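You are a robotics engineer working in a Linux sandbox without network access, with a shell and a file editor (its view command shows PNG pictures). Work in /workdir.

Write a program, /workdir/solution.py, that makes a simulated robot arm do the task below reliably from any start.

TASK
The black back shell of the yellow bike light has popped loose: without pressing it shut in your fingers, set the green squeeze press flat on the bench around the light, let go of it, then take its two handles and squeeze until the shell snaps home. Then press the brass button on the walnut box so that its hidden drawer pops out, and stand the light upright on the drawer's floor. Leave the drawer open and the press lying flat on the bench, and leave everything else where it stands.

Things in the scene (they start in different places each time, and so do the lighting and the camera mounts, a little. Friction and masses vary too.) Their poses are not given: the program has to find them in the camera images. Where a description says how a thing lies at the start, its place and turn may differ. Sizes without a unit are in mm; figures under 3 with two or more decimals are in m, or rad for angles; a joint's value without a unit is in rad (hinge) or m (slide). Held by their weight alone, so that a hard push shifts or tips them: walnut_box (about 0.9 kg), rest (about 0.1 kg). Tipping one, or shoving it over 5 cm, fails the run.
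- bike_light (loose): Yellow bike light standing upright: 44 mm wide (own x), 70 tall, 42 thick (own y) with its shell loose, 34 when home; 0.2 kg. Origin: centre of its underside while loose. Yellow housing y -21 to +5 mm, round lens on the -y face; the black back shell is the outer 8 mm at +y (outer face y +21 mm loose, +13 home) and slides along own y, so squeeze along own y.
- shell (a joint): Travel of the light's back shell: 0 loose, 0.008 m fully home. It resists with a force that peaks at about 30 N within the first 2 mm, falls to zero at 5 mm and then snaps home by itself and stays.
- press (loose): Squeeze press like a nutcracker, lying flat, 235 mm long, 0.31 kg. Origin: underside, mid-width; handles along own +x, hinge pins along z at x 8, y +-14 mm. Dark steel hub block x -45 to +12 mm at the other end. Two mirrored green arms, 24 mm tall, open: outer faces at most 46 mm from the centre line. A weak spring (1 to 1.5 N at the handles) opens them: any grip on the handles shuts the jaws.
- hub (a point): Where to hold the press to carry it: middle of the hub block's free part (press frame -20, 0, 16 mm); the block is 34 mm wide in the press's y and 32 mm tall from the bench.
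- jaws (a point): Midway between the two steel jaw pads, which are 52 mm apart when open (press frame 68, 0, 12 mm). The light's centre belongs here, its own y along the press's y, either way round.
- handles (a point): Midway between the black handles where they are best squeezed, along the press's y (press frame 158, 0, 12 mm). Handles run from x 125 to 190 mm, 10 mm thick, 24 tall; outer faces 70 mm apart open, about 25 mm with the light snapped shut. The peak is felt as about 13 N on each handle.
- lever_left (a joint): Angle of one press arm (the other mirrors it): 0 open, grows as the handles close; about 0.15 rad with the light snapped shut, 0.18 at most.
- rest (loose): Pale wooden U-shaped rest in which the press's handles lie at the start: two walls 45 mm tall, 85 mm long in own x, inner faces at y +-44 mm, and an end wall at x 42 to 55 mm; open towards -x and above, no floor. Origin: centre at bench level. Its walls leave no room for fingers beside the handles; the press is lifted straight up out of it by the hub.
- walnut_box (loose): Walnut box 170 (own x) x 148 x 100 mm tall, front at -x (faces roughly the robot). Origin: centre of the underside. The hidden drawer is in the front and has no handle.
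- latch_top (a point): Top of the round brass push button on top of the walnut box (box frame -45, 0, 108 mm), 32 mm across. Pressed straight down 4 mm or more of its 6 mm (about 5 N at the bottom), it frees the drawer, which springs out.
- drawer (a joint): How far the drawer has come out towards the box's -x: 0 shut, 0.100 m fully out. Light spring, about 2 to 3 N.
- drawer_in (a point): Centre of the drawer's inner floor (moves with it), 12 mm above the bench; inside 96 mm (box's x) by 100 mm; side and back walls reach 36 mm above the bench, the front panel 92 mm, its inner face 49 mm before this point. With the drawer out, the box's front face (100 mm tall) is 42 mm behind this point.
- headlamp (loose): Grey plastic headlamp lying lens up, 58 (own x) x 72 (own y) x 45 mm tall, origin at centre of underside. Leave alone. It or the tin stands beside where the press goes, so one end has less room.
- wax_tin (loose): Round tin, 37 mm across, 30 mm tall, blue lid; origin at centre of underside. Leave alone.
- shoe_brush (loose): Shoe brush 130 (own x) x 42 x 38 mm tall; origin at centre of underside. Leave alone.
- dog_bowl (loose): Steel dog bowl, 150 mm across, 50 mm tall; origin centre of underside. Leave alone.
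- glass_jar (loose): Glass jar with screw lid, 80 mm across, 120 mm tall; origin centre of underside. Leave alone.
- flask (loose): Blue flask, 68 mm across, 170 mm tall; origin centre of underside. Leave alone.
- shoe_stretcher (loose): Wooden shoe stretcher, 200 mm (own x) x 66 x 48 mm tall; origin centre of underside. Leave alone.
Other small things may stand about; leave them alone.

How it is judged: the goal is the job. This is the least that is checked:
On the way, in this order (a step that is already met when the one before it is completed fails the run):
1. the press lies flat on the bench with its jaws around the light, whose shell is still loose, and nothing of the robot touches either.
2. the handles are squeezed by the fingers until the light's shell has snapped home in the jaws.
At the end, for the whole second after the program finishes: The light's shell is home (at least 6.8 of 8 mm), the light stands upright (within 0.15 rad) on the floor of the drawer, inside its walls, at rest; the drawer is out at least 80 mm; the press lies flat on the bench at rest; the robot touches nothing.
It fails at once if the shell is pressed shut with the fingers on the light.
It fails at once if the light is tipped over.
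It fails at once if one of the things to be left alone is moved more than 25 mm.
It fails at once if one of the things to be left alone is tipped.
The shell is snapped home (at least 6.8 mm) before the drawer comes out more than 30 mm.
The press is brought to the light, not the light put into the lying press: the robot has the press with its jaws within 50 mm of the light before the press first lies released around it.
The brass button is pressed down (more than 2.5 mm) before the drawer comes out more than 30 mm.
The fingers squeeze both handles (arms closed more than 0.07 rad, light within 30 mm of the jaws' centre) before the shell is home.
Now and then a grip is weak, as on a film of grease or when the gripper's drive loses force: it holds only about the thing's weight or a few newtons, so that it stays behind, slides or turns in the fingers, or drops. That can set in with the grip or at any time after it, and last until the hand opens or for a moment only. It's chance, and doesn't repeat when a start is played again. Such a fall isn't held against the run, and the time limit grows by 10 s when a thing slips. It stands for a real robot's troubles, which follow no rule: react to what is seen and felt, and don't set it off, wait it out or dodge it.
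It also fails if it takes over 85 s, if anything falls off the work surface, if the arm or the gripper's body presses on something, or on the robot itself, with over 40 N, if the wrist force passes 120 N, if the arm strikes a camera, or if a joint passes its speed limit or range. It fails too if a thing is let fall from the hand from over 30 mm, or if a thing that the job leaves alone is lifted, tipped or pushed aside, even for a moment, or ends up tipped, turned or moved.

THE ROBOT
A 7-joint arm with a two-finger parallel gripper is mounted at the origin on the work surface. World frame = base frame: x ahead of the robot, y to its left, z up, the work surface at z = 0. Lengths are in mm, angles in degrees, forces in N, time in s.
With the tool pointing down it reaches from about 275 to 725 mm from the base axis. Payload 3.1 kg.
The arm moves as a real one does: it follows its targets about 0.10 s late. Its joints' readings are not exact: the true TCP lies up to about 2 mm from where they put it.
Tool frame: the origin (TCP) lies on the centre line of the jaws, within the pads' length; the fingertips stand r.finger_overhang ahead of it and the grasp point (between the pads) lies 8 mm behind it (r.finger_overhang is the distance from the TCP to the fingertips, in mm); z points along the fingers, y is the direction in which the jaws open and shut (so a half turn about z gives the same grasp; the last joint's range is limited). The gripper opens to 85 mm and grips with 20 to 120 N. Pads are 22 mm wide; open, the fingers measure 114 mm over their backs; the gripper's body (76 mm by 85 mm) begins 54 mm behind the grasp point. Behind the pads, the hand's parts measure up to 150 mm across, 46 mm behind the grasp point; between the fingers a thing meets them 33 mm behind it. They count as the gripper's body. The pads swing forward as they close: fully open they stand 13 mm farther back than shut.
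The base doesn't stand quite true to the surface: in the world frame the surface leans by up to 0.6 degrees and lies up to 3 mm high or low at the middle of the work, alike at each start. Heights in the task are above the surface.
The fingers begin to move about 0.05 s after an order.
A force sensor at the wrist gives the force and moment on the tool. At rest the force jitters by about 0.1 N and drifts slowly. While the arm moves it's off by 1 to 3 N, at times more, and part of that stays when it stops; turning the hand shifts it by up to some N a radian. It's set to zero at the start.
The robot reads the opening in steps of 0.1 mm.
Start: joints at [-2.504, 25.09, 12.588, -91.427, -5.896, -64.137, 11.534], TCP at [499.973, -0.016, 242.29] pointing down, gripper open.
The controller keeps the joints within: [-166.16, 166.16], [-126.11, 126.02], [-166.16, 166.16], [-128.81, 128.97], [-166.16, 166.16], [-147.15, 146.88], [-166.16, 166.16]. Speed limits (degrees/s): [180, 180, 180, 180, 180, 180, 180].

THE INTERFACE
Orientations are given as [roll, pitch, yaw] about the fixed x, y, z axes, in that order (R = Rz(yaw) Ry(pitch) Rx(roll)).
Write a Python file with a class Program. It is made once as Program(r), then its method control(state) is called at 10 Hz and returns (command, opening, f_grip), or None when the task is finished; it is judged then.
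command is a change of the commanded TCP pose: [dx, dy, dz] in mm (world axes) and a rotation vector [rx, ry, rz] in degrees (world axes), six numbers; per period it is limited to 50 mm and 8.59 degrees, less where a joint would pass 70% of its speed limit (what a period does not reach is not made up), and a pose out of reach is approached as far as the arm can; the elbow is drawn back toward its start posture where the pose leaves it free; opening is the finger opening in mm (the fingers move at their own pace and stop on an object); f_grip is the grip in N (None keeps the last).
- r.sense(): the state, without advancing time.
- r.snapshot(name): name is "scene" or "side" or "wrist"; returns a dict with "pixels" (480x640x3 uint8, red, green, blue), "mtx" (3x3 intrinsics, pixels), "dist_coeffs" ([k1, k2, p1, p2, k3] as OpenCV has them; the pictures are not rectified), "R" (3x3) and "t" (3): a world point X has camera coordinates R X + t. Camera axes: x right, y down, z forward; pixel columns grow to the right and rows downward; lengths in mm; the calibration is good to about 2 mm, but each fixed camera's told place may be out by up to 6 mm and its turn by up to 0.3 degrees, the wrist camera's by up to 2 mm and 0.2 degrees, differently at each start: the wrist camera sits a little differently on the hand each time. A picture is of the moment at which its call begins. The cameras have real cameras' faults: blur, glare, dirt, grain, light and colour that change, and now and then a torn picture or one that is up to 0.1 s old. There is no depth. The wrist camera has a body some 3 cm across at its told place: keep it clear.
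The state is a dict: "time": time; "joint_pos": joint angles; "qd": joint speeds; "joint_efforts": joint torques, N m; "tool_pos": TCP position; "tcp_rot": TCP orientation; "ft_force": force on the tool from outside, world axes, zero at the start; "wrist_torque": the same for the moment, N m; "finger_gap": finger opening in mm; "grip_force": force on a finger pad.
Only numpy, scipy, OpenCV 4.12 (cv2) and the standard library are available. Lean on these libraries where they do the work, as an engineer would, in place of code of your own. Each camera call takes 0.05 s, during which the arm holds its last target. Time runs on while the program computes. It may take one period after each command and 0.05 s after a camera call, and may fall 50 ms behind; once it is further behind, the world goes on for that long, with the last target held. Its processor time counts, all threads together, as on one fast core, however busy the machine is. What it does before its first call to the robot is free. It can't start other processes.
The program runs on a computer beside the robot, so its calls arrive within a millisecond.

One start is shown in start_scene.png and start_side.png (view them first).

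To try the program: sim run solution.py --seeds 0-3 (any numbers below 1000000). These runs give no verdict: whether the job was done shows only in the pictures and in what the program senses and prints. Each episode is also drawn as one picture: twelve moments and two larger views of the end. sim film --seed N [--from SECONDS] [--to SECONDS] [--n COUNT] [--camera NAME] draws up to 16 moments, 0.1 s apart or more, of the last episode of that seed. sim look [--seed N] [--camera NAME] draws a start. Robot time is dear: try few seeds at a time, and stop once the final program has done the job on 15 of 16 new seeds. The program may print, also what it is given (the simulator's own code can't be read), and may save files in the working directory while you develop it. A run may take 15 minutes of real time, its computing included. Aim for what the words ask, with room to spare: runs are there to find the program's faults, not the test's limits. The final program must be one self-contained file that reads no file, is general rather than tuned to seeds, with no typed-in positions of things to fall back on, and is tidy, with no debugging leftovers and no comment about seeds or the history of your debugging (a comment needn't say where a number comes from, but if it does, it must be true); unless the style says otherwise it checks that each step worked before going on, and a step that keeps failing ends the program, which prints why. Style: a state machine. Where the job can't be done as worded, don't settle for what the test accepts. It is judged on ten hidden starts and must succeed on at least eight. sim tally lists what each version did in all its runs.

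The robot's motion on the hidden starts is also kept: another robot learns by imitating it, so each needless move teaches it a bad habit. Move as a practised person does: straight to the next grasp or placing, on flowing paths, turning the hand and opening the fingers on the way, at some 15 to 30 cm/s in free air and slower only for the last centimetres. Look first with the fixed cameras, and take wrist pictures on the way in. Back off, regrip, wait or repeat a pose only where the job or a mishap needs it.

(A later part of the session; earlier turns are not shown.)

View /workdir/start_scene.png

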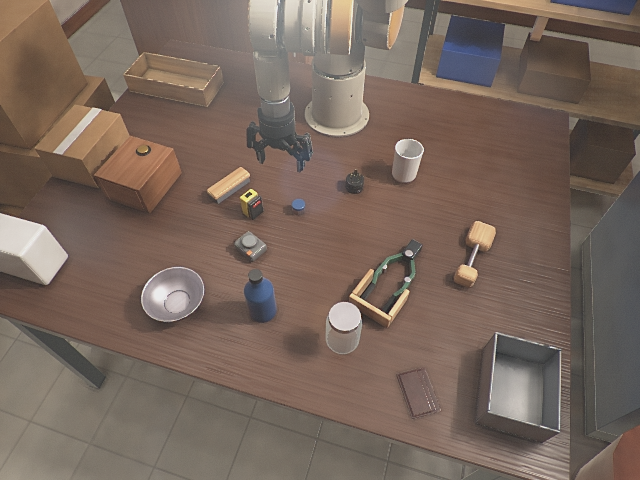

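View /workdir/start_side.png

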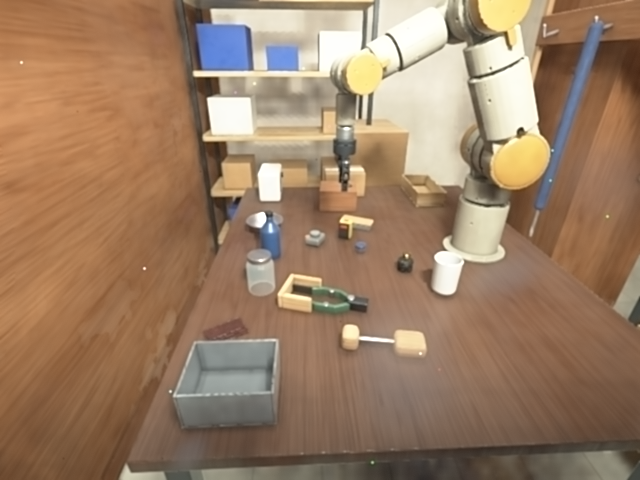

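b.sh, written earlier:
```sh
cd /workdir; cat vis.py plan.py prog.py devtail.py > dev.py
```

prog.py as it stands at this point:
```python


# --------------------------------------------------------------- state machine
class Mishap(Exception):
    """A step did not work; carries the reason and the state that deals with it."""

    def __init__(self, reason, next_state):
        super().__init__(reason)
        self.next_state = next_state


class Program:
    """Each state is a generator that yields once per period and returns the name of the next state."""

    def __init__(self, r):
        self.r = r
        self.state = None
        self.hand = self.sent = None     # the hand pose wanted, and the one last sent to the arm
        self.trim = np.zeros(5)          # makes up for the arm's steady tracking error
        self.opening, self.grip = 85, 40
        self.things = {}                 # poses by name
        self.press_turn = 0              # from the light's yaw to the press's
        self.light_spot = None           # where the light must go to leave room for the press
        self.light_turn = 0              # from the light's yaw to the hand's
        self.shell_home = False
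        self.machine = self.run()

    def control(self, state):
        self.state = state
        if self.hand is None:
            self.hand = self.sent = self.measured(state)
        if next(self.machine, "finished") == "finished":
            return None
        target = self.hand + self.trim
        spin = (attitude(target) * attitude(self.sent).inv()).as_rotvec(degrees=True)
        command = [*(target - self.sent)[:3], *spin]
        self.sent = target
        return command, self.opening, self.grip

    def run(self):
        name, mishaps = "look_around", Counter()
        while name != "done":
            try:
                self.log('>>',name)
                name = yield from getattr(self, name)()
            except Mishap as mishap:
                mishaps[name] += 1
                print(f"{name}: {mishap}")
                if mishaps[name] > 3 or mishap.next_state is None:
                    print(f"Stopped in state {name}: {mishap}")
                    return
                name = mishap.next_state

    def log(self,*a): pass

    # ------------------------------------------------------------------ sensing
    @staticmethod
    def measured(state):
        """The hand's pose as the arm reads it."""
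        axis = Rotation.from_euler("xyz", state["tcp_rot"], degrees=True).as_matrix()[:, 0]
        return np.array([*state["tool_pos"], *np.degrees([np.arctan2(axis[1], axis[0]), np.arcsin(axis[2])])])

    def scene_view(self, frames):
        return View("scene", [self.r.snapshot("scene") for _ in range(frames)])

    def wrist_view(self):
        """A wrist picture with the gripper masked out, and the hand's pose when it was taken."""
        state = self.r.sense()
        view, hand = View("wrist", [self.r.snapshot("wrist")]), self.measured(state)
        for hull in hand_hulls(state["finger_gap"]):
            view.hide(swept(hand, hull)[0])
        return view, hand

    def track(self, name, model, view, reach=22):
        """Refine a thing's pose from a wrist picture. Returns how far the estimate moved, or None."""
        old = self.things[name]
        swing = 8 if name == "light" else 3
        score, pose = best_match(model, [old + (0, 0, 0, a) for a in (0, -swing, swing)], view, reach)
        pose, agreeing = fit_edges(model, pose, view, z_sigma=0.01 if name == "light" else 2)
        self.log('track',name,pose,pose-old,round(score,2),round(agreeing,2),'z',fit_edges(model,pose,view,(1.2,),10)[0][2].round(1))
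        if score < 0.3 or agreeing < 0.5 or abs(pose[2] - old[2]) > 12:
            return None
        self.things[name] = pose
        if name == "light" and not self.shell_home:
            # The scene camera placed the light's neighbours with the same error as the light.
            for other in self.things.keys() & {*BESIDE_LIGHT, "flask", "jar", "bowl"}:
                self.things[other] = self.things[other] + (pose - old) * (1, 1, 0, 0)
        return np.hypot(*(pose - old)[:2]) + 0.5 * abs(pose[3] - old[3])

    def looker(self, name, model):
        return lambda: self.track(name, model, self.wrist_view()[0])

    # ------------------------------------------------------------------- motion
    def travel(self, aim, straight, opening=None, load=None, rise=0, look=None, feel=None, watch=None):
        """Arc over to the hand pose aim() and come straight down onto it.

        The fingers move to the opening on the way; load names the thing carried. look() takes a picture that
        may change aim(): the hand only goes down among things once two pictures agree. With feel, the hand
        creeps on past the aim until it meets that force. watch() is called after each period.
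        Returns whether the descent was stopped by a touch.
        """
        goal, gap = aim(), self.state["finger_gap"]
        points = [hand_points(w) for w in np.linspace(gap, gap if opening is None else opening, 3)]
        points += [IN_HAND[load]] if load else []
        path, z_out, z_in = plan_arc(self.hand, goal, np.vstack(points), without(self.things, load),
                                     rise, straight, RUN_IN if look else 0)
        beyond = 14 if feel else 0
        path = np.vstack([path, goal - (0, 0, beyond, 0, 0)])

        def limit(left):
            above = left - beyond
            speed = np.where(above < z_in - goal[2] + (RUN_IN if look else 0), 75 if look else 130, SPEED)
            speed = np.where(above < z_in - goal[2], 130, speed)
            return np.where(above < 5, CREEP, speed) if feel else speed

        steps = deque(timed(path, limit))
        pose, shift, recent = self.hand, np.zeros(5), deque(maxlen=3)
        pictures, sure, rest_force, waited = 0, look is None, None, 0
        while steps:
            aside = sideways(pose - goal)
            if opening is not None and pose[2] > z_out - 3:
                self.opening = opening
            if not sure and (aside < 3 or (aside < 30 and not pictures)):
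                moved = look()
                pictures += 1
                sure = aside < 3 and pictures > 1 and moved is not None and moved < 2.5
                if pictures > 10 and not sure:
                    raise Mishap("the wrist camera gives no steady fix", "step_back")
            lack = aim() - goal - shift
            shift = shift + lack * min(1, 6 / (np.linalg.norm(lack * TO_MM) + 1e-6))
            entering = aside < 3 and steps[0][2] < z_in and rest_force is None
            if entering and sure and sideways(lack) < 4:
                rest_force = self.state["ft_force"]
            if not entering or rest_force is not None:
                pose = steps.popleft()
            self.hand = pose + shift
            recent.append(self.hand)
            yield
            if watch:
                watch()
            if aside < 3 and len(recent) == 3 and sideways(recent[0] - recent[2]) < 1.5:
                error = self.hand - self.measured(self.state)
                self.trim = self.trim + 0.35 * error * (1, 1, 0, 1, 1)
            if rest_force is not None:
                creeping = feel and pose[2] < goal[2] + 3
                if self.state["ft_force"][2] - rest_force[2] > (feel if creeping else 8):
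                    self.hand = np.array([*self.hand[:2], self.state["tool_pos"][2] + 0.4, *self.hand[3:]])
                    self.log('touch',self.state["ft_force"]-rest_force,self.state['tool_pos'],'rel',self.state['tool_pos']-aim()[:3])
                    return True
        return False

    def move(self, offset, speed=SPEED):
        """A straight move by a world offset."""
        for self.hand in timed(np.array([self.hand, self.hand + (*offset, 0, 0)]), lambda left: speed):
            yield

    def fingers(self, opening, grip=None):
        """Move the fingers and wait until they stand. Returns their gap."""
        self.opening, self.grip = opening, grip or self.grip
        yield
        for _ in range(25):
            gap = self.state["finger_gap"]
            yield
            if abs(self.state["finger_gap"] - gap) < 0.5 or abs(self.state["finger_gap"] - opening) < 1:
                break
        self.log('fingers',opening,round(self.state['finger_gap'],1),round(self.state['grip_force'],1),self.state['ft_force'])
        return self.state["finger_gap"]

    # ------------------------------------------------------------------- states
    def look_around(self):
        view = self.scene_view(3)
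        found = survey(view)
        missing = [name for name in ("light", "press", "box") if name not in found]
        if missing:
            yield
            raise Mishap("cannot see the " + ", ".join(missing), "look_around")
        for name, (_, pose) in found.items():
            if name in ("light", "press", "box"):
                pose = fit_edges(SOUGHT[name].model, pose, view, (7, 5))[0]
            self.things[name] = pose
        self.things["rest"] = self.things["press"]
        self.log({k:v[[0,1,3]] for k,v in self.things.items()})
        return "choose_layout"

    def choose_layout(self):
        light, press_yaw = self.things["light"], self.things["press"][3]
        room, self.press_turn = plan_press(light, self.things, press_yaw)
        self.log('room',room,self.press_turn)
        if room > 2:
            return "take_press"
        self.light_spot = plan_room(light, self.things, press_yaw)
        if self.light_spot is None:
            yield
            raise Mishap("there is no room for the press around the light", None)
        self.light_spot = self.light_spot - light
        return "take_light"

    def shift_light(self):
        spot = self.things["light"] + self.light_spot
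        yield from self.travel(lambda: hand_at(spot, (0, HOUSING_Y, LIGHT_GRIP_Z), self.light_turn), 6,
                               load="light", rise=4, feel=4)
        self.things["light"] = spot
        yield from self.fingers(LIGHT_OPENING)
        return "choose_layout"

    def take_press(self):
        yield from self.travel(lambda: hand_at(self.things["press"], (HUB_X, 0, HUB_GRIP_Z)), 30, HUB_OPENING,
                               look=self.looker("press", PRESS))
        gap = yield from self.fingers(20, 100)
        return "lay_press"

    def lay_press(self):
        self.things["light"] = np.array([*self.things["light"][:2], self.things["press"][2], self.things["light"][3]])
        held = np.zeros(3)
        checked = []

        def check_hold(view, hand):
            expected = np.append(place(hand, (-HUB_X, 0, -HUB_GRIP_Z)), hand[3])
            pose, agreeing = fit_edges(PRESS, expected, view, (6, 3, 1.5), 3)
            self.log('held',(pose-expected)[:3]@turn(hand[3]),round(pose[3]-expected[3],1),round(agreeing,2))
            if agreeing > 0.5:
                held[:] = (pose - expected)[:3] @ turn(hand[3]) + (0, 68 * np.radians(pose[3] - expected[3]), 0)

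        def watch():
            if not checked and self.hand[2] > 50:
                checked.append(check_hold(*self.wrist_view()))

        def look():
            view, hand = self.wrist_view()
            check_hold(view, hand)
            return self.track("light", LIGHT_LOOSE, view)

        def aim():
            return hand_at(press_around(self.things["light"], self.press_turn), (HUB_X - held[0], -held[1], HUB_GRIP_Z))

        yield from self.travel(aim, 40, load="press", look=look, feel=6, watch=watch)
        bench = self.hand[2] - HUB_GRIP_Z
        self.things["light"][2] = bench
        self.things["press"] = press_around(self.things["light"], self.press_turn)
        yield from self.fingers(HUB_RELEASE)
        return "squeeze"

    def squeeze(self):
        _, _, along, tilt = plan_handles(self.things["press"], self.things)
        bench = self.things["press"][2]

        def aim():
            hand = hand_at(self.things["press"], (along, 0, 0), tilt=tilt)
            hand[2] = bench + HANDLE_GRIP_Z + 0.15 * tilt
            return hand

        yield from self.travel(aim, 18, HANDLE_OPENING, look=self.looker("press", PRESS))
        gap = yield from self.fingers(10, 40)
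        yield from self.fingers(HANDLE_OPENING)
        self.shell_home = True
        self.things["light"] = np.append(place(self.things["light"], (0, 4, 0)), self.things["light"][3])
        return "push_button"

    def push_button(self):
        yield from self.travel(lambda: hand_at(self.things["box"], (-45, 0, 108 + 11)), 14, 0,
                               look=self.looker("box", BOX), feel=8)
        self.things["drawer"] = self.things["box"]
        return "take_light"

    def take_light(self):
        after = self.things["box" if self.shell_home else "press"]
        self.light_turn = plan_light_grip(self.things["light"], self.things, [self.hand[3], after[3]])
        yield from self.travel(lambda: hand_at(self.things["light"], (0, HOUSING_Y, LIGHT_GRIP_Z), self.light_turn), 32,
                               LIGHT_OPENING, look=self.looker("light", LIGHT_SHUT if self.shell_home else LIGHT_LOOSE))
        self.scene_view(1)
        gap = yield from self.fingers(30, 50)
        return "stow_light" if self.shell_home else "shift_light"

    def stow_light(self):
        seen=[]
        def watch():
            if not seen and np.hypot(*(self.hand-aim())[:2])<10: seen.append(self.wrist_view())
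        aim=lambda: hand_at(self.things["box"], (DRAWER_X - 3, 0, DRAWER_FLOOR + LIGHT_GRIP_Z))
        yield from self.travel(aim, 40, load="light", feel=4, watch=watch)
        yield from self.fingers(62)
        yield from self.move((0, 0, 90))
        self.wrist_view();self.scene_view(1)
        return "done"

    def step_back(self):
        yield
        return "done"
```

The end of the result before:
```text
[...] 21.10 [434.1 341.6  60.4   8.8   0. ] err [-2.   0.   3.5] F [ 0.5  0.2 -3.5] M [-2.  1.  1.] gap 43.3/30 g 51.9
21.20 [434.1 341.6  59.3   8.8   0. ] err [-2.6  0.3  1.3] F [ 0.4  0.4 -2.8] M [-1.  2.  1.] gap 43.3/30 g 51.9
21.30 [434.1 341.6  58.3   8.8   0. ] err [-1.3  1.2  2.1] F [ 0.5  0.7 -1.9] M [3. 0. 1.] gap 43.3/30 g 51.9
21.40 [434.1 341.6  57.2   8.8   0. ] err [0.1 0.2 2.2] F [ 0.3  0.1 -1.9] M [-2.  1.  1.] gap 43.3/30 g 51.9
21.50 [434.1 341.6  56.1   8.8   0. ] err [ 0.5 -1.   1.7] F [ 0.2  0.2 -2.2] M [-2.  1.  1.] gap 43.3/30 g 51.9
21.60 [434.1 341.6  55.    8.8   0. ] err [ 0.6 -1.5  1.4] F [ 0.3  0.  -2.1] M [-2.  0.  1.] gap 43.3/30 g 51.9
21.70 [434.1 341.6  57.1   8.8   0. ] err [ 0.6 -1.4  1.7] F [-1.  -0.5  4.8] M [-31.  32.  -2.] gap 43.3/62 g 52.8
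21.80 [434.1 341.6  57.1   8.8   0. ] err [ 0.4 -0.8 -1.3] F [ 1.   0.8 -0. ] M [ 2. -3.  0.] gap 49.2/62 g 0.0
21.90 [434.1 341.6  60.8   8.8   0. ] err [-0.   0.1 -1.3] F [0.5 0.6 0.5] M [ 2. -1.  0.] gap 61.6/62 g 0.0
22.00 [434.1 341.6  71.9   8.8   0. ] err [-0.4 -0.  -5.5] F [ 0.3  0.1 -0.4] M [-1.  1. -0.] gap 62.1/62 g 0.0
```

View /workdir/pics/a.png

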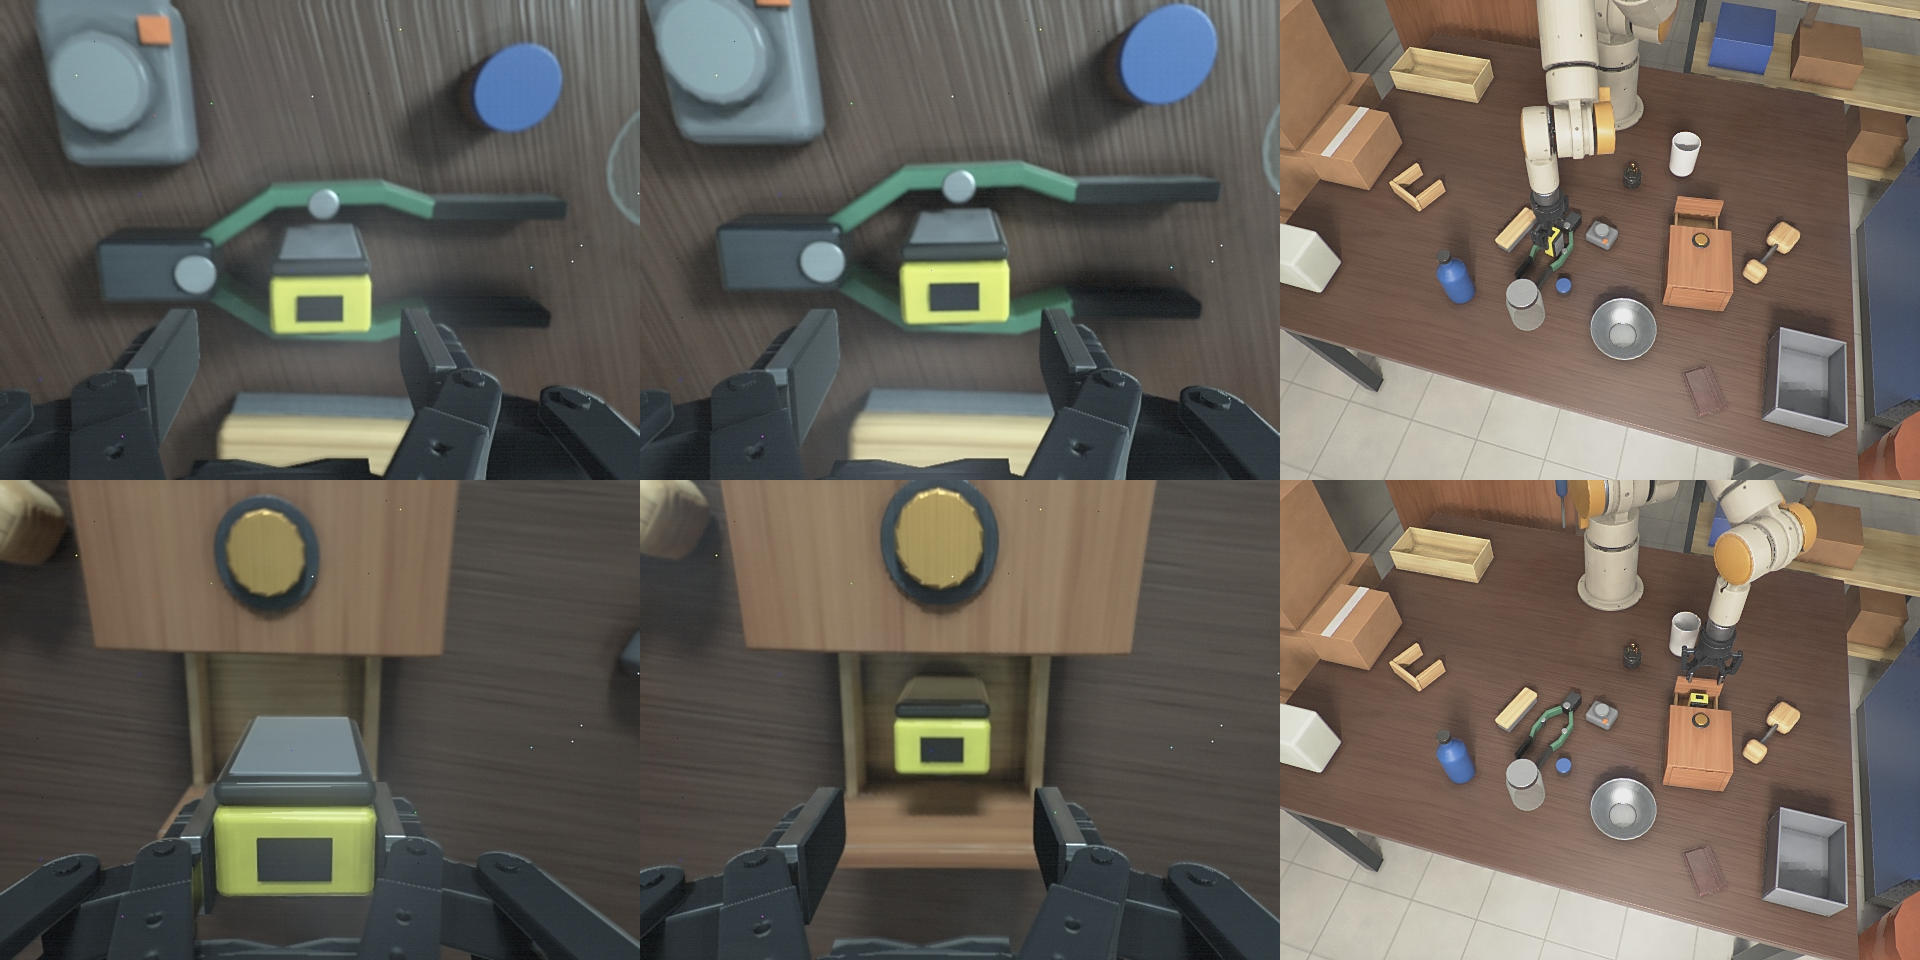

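```bash
cd /workdir; python3 - <<'E'
s=open('prog.py').read()
def rep(a,b):
    global s
    assert a in s,a
    s=s.replace(a,b)
rep('''        self.things["light"] = np.append(place(self.things["light"], (0, 4, 0)), self.things["light"][3])\n''','')
rep('feel=8)','feel=10)')
rep('''        self.scene_view(1)
        gap =''','''        self.scene_view(1); self.r.snapshot('side')
        gap =''')
rep('''        view, hand = View("wrist", [self.r.snapshot("wrist")]), self.measured(state)
''','''        shot, hand = self.r.snapshot("wrist"), self.measured(state)
        view = View("wrist", [{**shot, "t": shot["t"] + shot["R"] @ turn(hand[3]) @ (0, self.camera_error, 0)}])
''')
rep('''        self.shell_home = False
''','''        self.camera_error = 0            # of the wrist camera's told place, along the jaws
        self.shell_home = False
''')
rep('''                held[:] = (pose - expected)[:3] @ turn(hand[3]) + (0, 68 * np.radians(pose[3] - expected[3]), 0)''','''                held[:] = (place(pose, (JAWS_X, 0, 0)) - place(expected, (JAWS_X, 0, 0))) @ turn(hand[3])
                if not checked: self.camera_error += held[1]; held[1]=0''')
rep('''if aside < 3 and len(recent)''','''creeping = feel and pose[2] < goal[2] + 3
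            if aside < 3 and not creeping and len(recent)''')
rep('''                creeping = feel and pose[2] < goal[2] + 3
                if self.state''','''                if self.state''')
open('prog.py','w').write(s)
E
sh b.sh; sim run dev.py --seeds 2-9 > log1.txt; grep -v "track\|{" log1.txt
```

```text
seed 2: ran (25.26 s, 0.36 s of it while the program computed)
  printed:
      0.0 >> look_around
      0.0 >> choose_layout
      0.0 room 11.99999482146361 0
      0.0 >> take_press
      3.5 fingers 20 32.7 102.0 [-0.1  1.   8.3]
      3.5 >> lay_press
      3.9 held [2.1 0.6 3.7] -0.2 0.7
      5.9 held [1.4 0.  2. ] -0.1 0.69
      6.2 held [1.5 0.  2.4] -0.2 0.68
      6.3 held [1.4 0.1 2.3] -0.2 0.67
      8.0 touch [-2.4  0.4 11.9] [608.8 -12.8   9.7] rel [ 2.6 -0.3  0.1]
      8.2 fingers 48 48.0 0.0 [0.3 0.8 0.7]
      8.2 >> squeeze
     11.1 fingers 10 30.4 38.1 [-3.3 -0.9 14.7]
     11.5 fingers 78 77.6 0.0 [-0.1  0.4  0.5]
     11.5 >> push_button
     15.8 touch [-2.3  2.1 11.3] [ 532.3 -315.9  113.3] rel [-0.1 -1.2 -4.5]
     15.8 >> take_light
     19.1 fingers 30 43.5 53.5 [-0.9  1.  11.2]
     19.1 >> stow_light
     23.0 touch [-0.3  1.1  5.6] [ 447.7 -303.3   55.8] rel [-0.4  0.7 -4. ]
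     23.2 fingers 62 61.6 0.0 [ 0.2 -0.7  0.8]
    /workdir/data/run_15014.88.pkl
seed 3: ran (24.3 s, 0.35 s of it while the program computed)
  printed:
      0.0 >> look_around
      0.0 >> choose_layout
      0.0 room 8.02691871866417 -3
      0.0 >> take_press
      3.2 fingers 20 32.7 103.0 [ 2.2  0.9 10.3]
      3.2 >> lay_press
      3.6 held [1.  1.  3.4] -0.1 0.74
      4.8 held [ 0.6 -0.3  3.1] 0.7 0.75
      5.1 held [ 0.4 -0.3  2.9] 0.6 0.74
      6.8 touch [-2.3  1.5 15.8] [477.8 -16.6  11.3] rel [ 0.4 -0.2 -1.7]
      7.0 fingers 48 48.0 0.0 [ 1.1 -0.7  0.4]
      7.0 >> squeeze
      9.6 fingers 10 29.2 37.5 [-1.6  0.9 22. ]
      9.9 fingers 78 77.5 0.0 [ 0.1 -0.6 -0.2]
      9.9 >> push_button
     14.1 touch [-4.2 -1.9 11.7] [537.2 405.8 110.4] rel [ 0.2 -0.1 -4.9]
     14.1 >> take_light
     17.9 fingers 30 43.5 51.7 [-0.9  0.3 -2.2]
     17.9 >> stow_light
     22.0 touch [-1.1 -0.5  7.9] [453.1 401.8  54.2] rel [ 1.1 -1.  -3. ]
     22.2 fingers 62 61.6 0.0 [ 0.  -0.   0.1]
    /workdir/data/run_15014.22.pkl
seed 4: ran (11.63 s, 0.33 s of it while the program computed)
  printed:
      0.0 >> look_around
      0.0 >> choose_layout
      0.0 room 7.202916486608103 186
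      0.0 >> take_press
      3.4 fingers 20 32.7 104.5 [-6.8  2.6 28.7]
      3.4 >> lay_press
      3.8 held [2.5 0.9 2.8] -0.2 0.72
      5.6 held [2.2 0.  1.2] -0.2 0.63
      5.9 held [2.2 0.2 1.6] -0.3 0.69
      6.0 held [2.2 0.2 1.3] -0.2 0.72
      7.3 touch [-1.5  1.7  7.2] [436.6 -45.4  10. ] rel [ 2.5 -0.4  2.4]
      7.5 fingers 48 48.0 0.0 [ 0.9 -0.7  0.2]
      7.5 >> squeeze
    squeeze: the wrist camera gives no steady fix
     10.2 >> step_back
    /workdir/data/run_15000.27.pkl
seed 5: ran (22.85 s, 0.35 s of it while the program computed)
  printed:
      0.0 >> look_around
      0.0 >> choose_layout
      0.0 room 11.99999457099127 177
      0.0 >> take_press
      3.2 fingers 20 32.7 102.9 [ 1.2 -0.2 10.3]
      3.2 >> lay_press
      3.6 held [1.3 0.3 2.3] -0.6 0.76
      4.7 held [1.6 0.8 3.2] -0.6 0.7
      4.9 held [1.1 0.8 3.1] -0.7 0.72
      5.0 held [0.9 0.8 1.9] -0.8 0.75
      6.6 touch [-4.1  3.1 24.3] [434.7 -46.7  10.4] rel [-0.7 -0.6 -1.2]
      6.8 fingers 48 48.0 0.0 [ 0.8 -0.5  0.4]
      6.8 >> squeeze
      9.6 fingers 10 28.1 41.3 [-1.3  1.3 21.5]
     10.1 fingers 78 78.0 0.0 [ 0.1 -0.3  0.1]
     10.1 >> push_button
     13.5 touch [-2.1  1.3 21.8] [410.8 233.3 111.3] rel [ 0.8  0.9 -4. ]
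     13.5 >> take_light
     16.9 fingers 30 43.5 53.8 [ 1.3  0.9 17.1]
     16.9 >> stow_light
     20.6 touch [-1.8 -0.4  7.9] [322.9 237.4  57. ] rel [-2.2  0.2 -0.3]
     20.8 fingers 62 61.6 0.0 [ 0.5 -0.2  0.3]
    /workdir/data/run_15014.05.pkl
seed 6: ran (22.04 s, 0.34 s of it while the program computed)
  printed:
      0.0 >> look_around
      0.0 >> choose_layout
      0.0 room 8.41219607781099 186
      0.0 >> take_press
      3.1 fingers 20 32.5 99.8 [-0.4 -0.  -2.8]
      3.1 >> lay_press
      3.5 held [ 4.  -0.1  3.3] 0.0 0.66
      4.5 held [ 2.7 -0.2  1.2] 0.1 0.57
      4.7 held [ 3.2 -0.2  2.1] 0.0 0.66
      4.8 held [ 3.3 -0.2  2.3] 0.0 0.68
      6.3 touch [-0.6  4.7 21. ] [339.6  41.5  12.6] rel [-1.6  0.   0.7]
      6.5 fingers 48 48.0 0.0 [-0.   0.2  0.1]
      6.5 >> squeeze
      9.0 fingers 10 29.2 38.3 [-0.4 -0.  18.7]
      9.4 fingers 78 77.3 0.0 [ 0.  -0.4 -0.1]
      9.4 >> push_button
     12.7 touch [-2.9  1.1 12.4] [ 479.9 -236.8  113.1] rel [-0.6 -1.2 -5.5]
     12.7 >> take_light
     16.2 fingers 30 43.3 52.8 [-4.5 -1.8  7.8]
     16.2 >> stow_light
     19.7 touch [0.5 1.8 7.7] [ 394.1 -241.8   59.1] rel [-1.6 -1.4 -1.5]
     19.9 fingers 62 61.6 0.0 [ 0.  -0.1  0.3]
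    /workdir/data/run_15032.17.pkl
seed 7: ran (12.51 s, 0.36 s of it while the program computed)
  printed:
      0.0 >> look_around
      0.0 >> choose_layout
      0.0 room 11.999997897154273 180
      0.0 >> take_press
      3.2 fingers 20 32.7 99.6 [ 1.4 -0.6  2.3]
      3.2 >> lay_press
      3.6 held [  2.2   2.2 -12.8] -0.5 0.3
      6.0 held [-10.8  -9.4 -18.2] 4.9 0.13
      6.2 held [-10.   -5.2   2.9] -1.2 0.09
      8.1 touch [-4.5  2.2 16.4] [591.2 -56.3  10. ] rel [ 0.7 -0.1 -1.8]
      8.4 fingers 48 48.0 0.0 [-2.7 -0.8 -0. ]
      8.4 >> squeeze
    squeeze: the wrist camera gives no steady fix
     11.1 >> step_back
    /workdir/data/run_15055.60.pkl
seed 8: ran (23.57 s, 0.37 s of it while the program computed)
  printed:
      0.0 >> look_around
      0.0 >> choose_layout
      0.0 room 9.999996261232127 -6
      0.0 >> take_press
      3.6 fingers 20 32.5 101.1 [ 1.6 -0.5 -3.3]
      3.6 >> lay_press
      4.0 held [2.6 1.3 2.4] -0.2 0.57
      5.7 held [1.7 0.5 2.3] -0.8 0.71
      5.9 held [1.5 0.4 1.4] -0.3 0.74
      7.4 touch [-3.3  4.7 32.3] [385.7 -42.3  12.8] rel [0.5 0.6 1.2]
      7.6 fingers 48 48.0 0.0 [ 2.6 -0.5  0.5]
      7.6 >> squeeze
     10.1 fingers 10 29.1 38.2 [ 2.2  0.9 15. ]
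     10.5 fingers 78 77.3 0.0 [ 2.  -0.6  0.2]
     10.5 >> push_button
     14.3 touch [-2.3  3.8 18.1] [ 456.2 -346.   113.6] rel [ 0.  -1.2 -5.2]
     14.3 >> take_light
     17.6 fingers 30 43.5 54.9 [-3.4  7.  27. ]
     17.6 >> stow_light
     21.3 touch [-2.6  1.1  7.1] [ 370.7 -350.6   58.4] rel [-0.7  1.1 -2.3]
     21.5 fingers 62 61.6 0.0 [ 0.7 -0.5  0.4]
    /workdir/data/run_15046.49.pkl
seed 9: ran (24.23 s, 0.38 s of it while the program computed)
  printed:
      0.0 >> look_around
      0.0 >> choose_layout
      0.0 room 9.999994068484952 186
      0.0 >> take_press
      3.5 fingers 20 32.5 103.1 [ 1.6  0.  11.1]
      3.5 >> lay_press
      3.8 held [ 0.6 -0.   0.3] -0.7 0.7
      5.6 held [0.5 0.7 1.3] -0.4 0.64
      5.7 held [0.2 0.6 0.5] -0.4 0.71
      5.9 held [0.3 0.7 0.4] -0.6 0.7
      7.6 touch [-4.3  3.3 30.2] [399.5  35.7  13.5] rel [-2.5 -1.6 -2.1]
      7.8 fingers 48 48.0 0.0 [ 0.6 -0.5  0.1]
      7.8 >> squeeze
     10.7 fingers 10 28.4 38.1 [-0.2 -0.2 15.5]
     11.1 fingers 78 77.0 0.0 [-0.8 -1.   0.2]
     11.1 >> push_button
     15.0 touch [ 0.6 -1.9 19.2] [456.3 376.4 110.7] rel [ 0.1 -0.8 -5.2]
     15.0 >> take_light
     18.5 fingers 30 43.3 51.7 [-0.2  1.8 -2.2]
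     18.5 >> stow_light
     21.9 touch [-0.3 -0.1  8.9] [369.5 369.9  56.8] rel [-2.1  1.1 -1. ]
     22.1 fingers 62 61.6 0.0 [0.1 0.7 0.2]
    /workdir/data/run_15049.93.pkl
seed 2 drawn, picture: /workdir/pics/film_35_2.png
seed 3 drawn, picture: /workdir/pics/film_35_3.png
seed 4 drawn, picture: /workdir/pics/film_35_4.png
seed 5 drawn, picture: /workdir/pics/film_35_5.png
seed 6 drawn, picture: /workdir/pics/film_35_6.png
seed 7 drawn, picture: /workdir/pics/film_35_7.png
seed 8 drawn, picture: /workdir/pics/film_35_8.png
seed 9 drawn, picture: /workdir/pics/film_35_9.png
8 run
```

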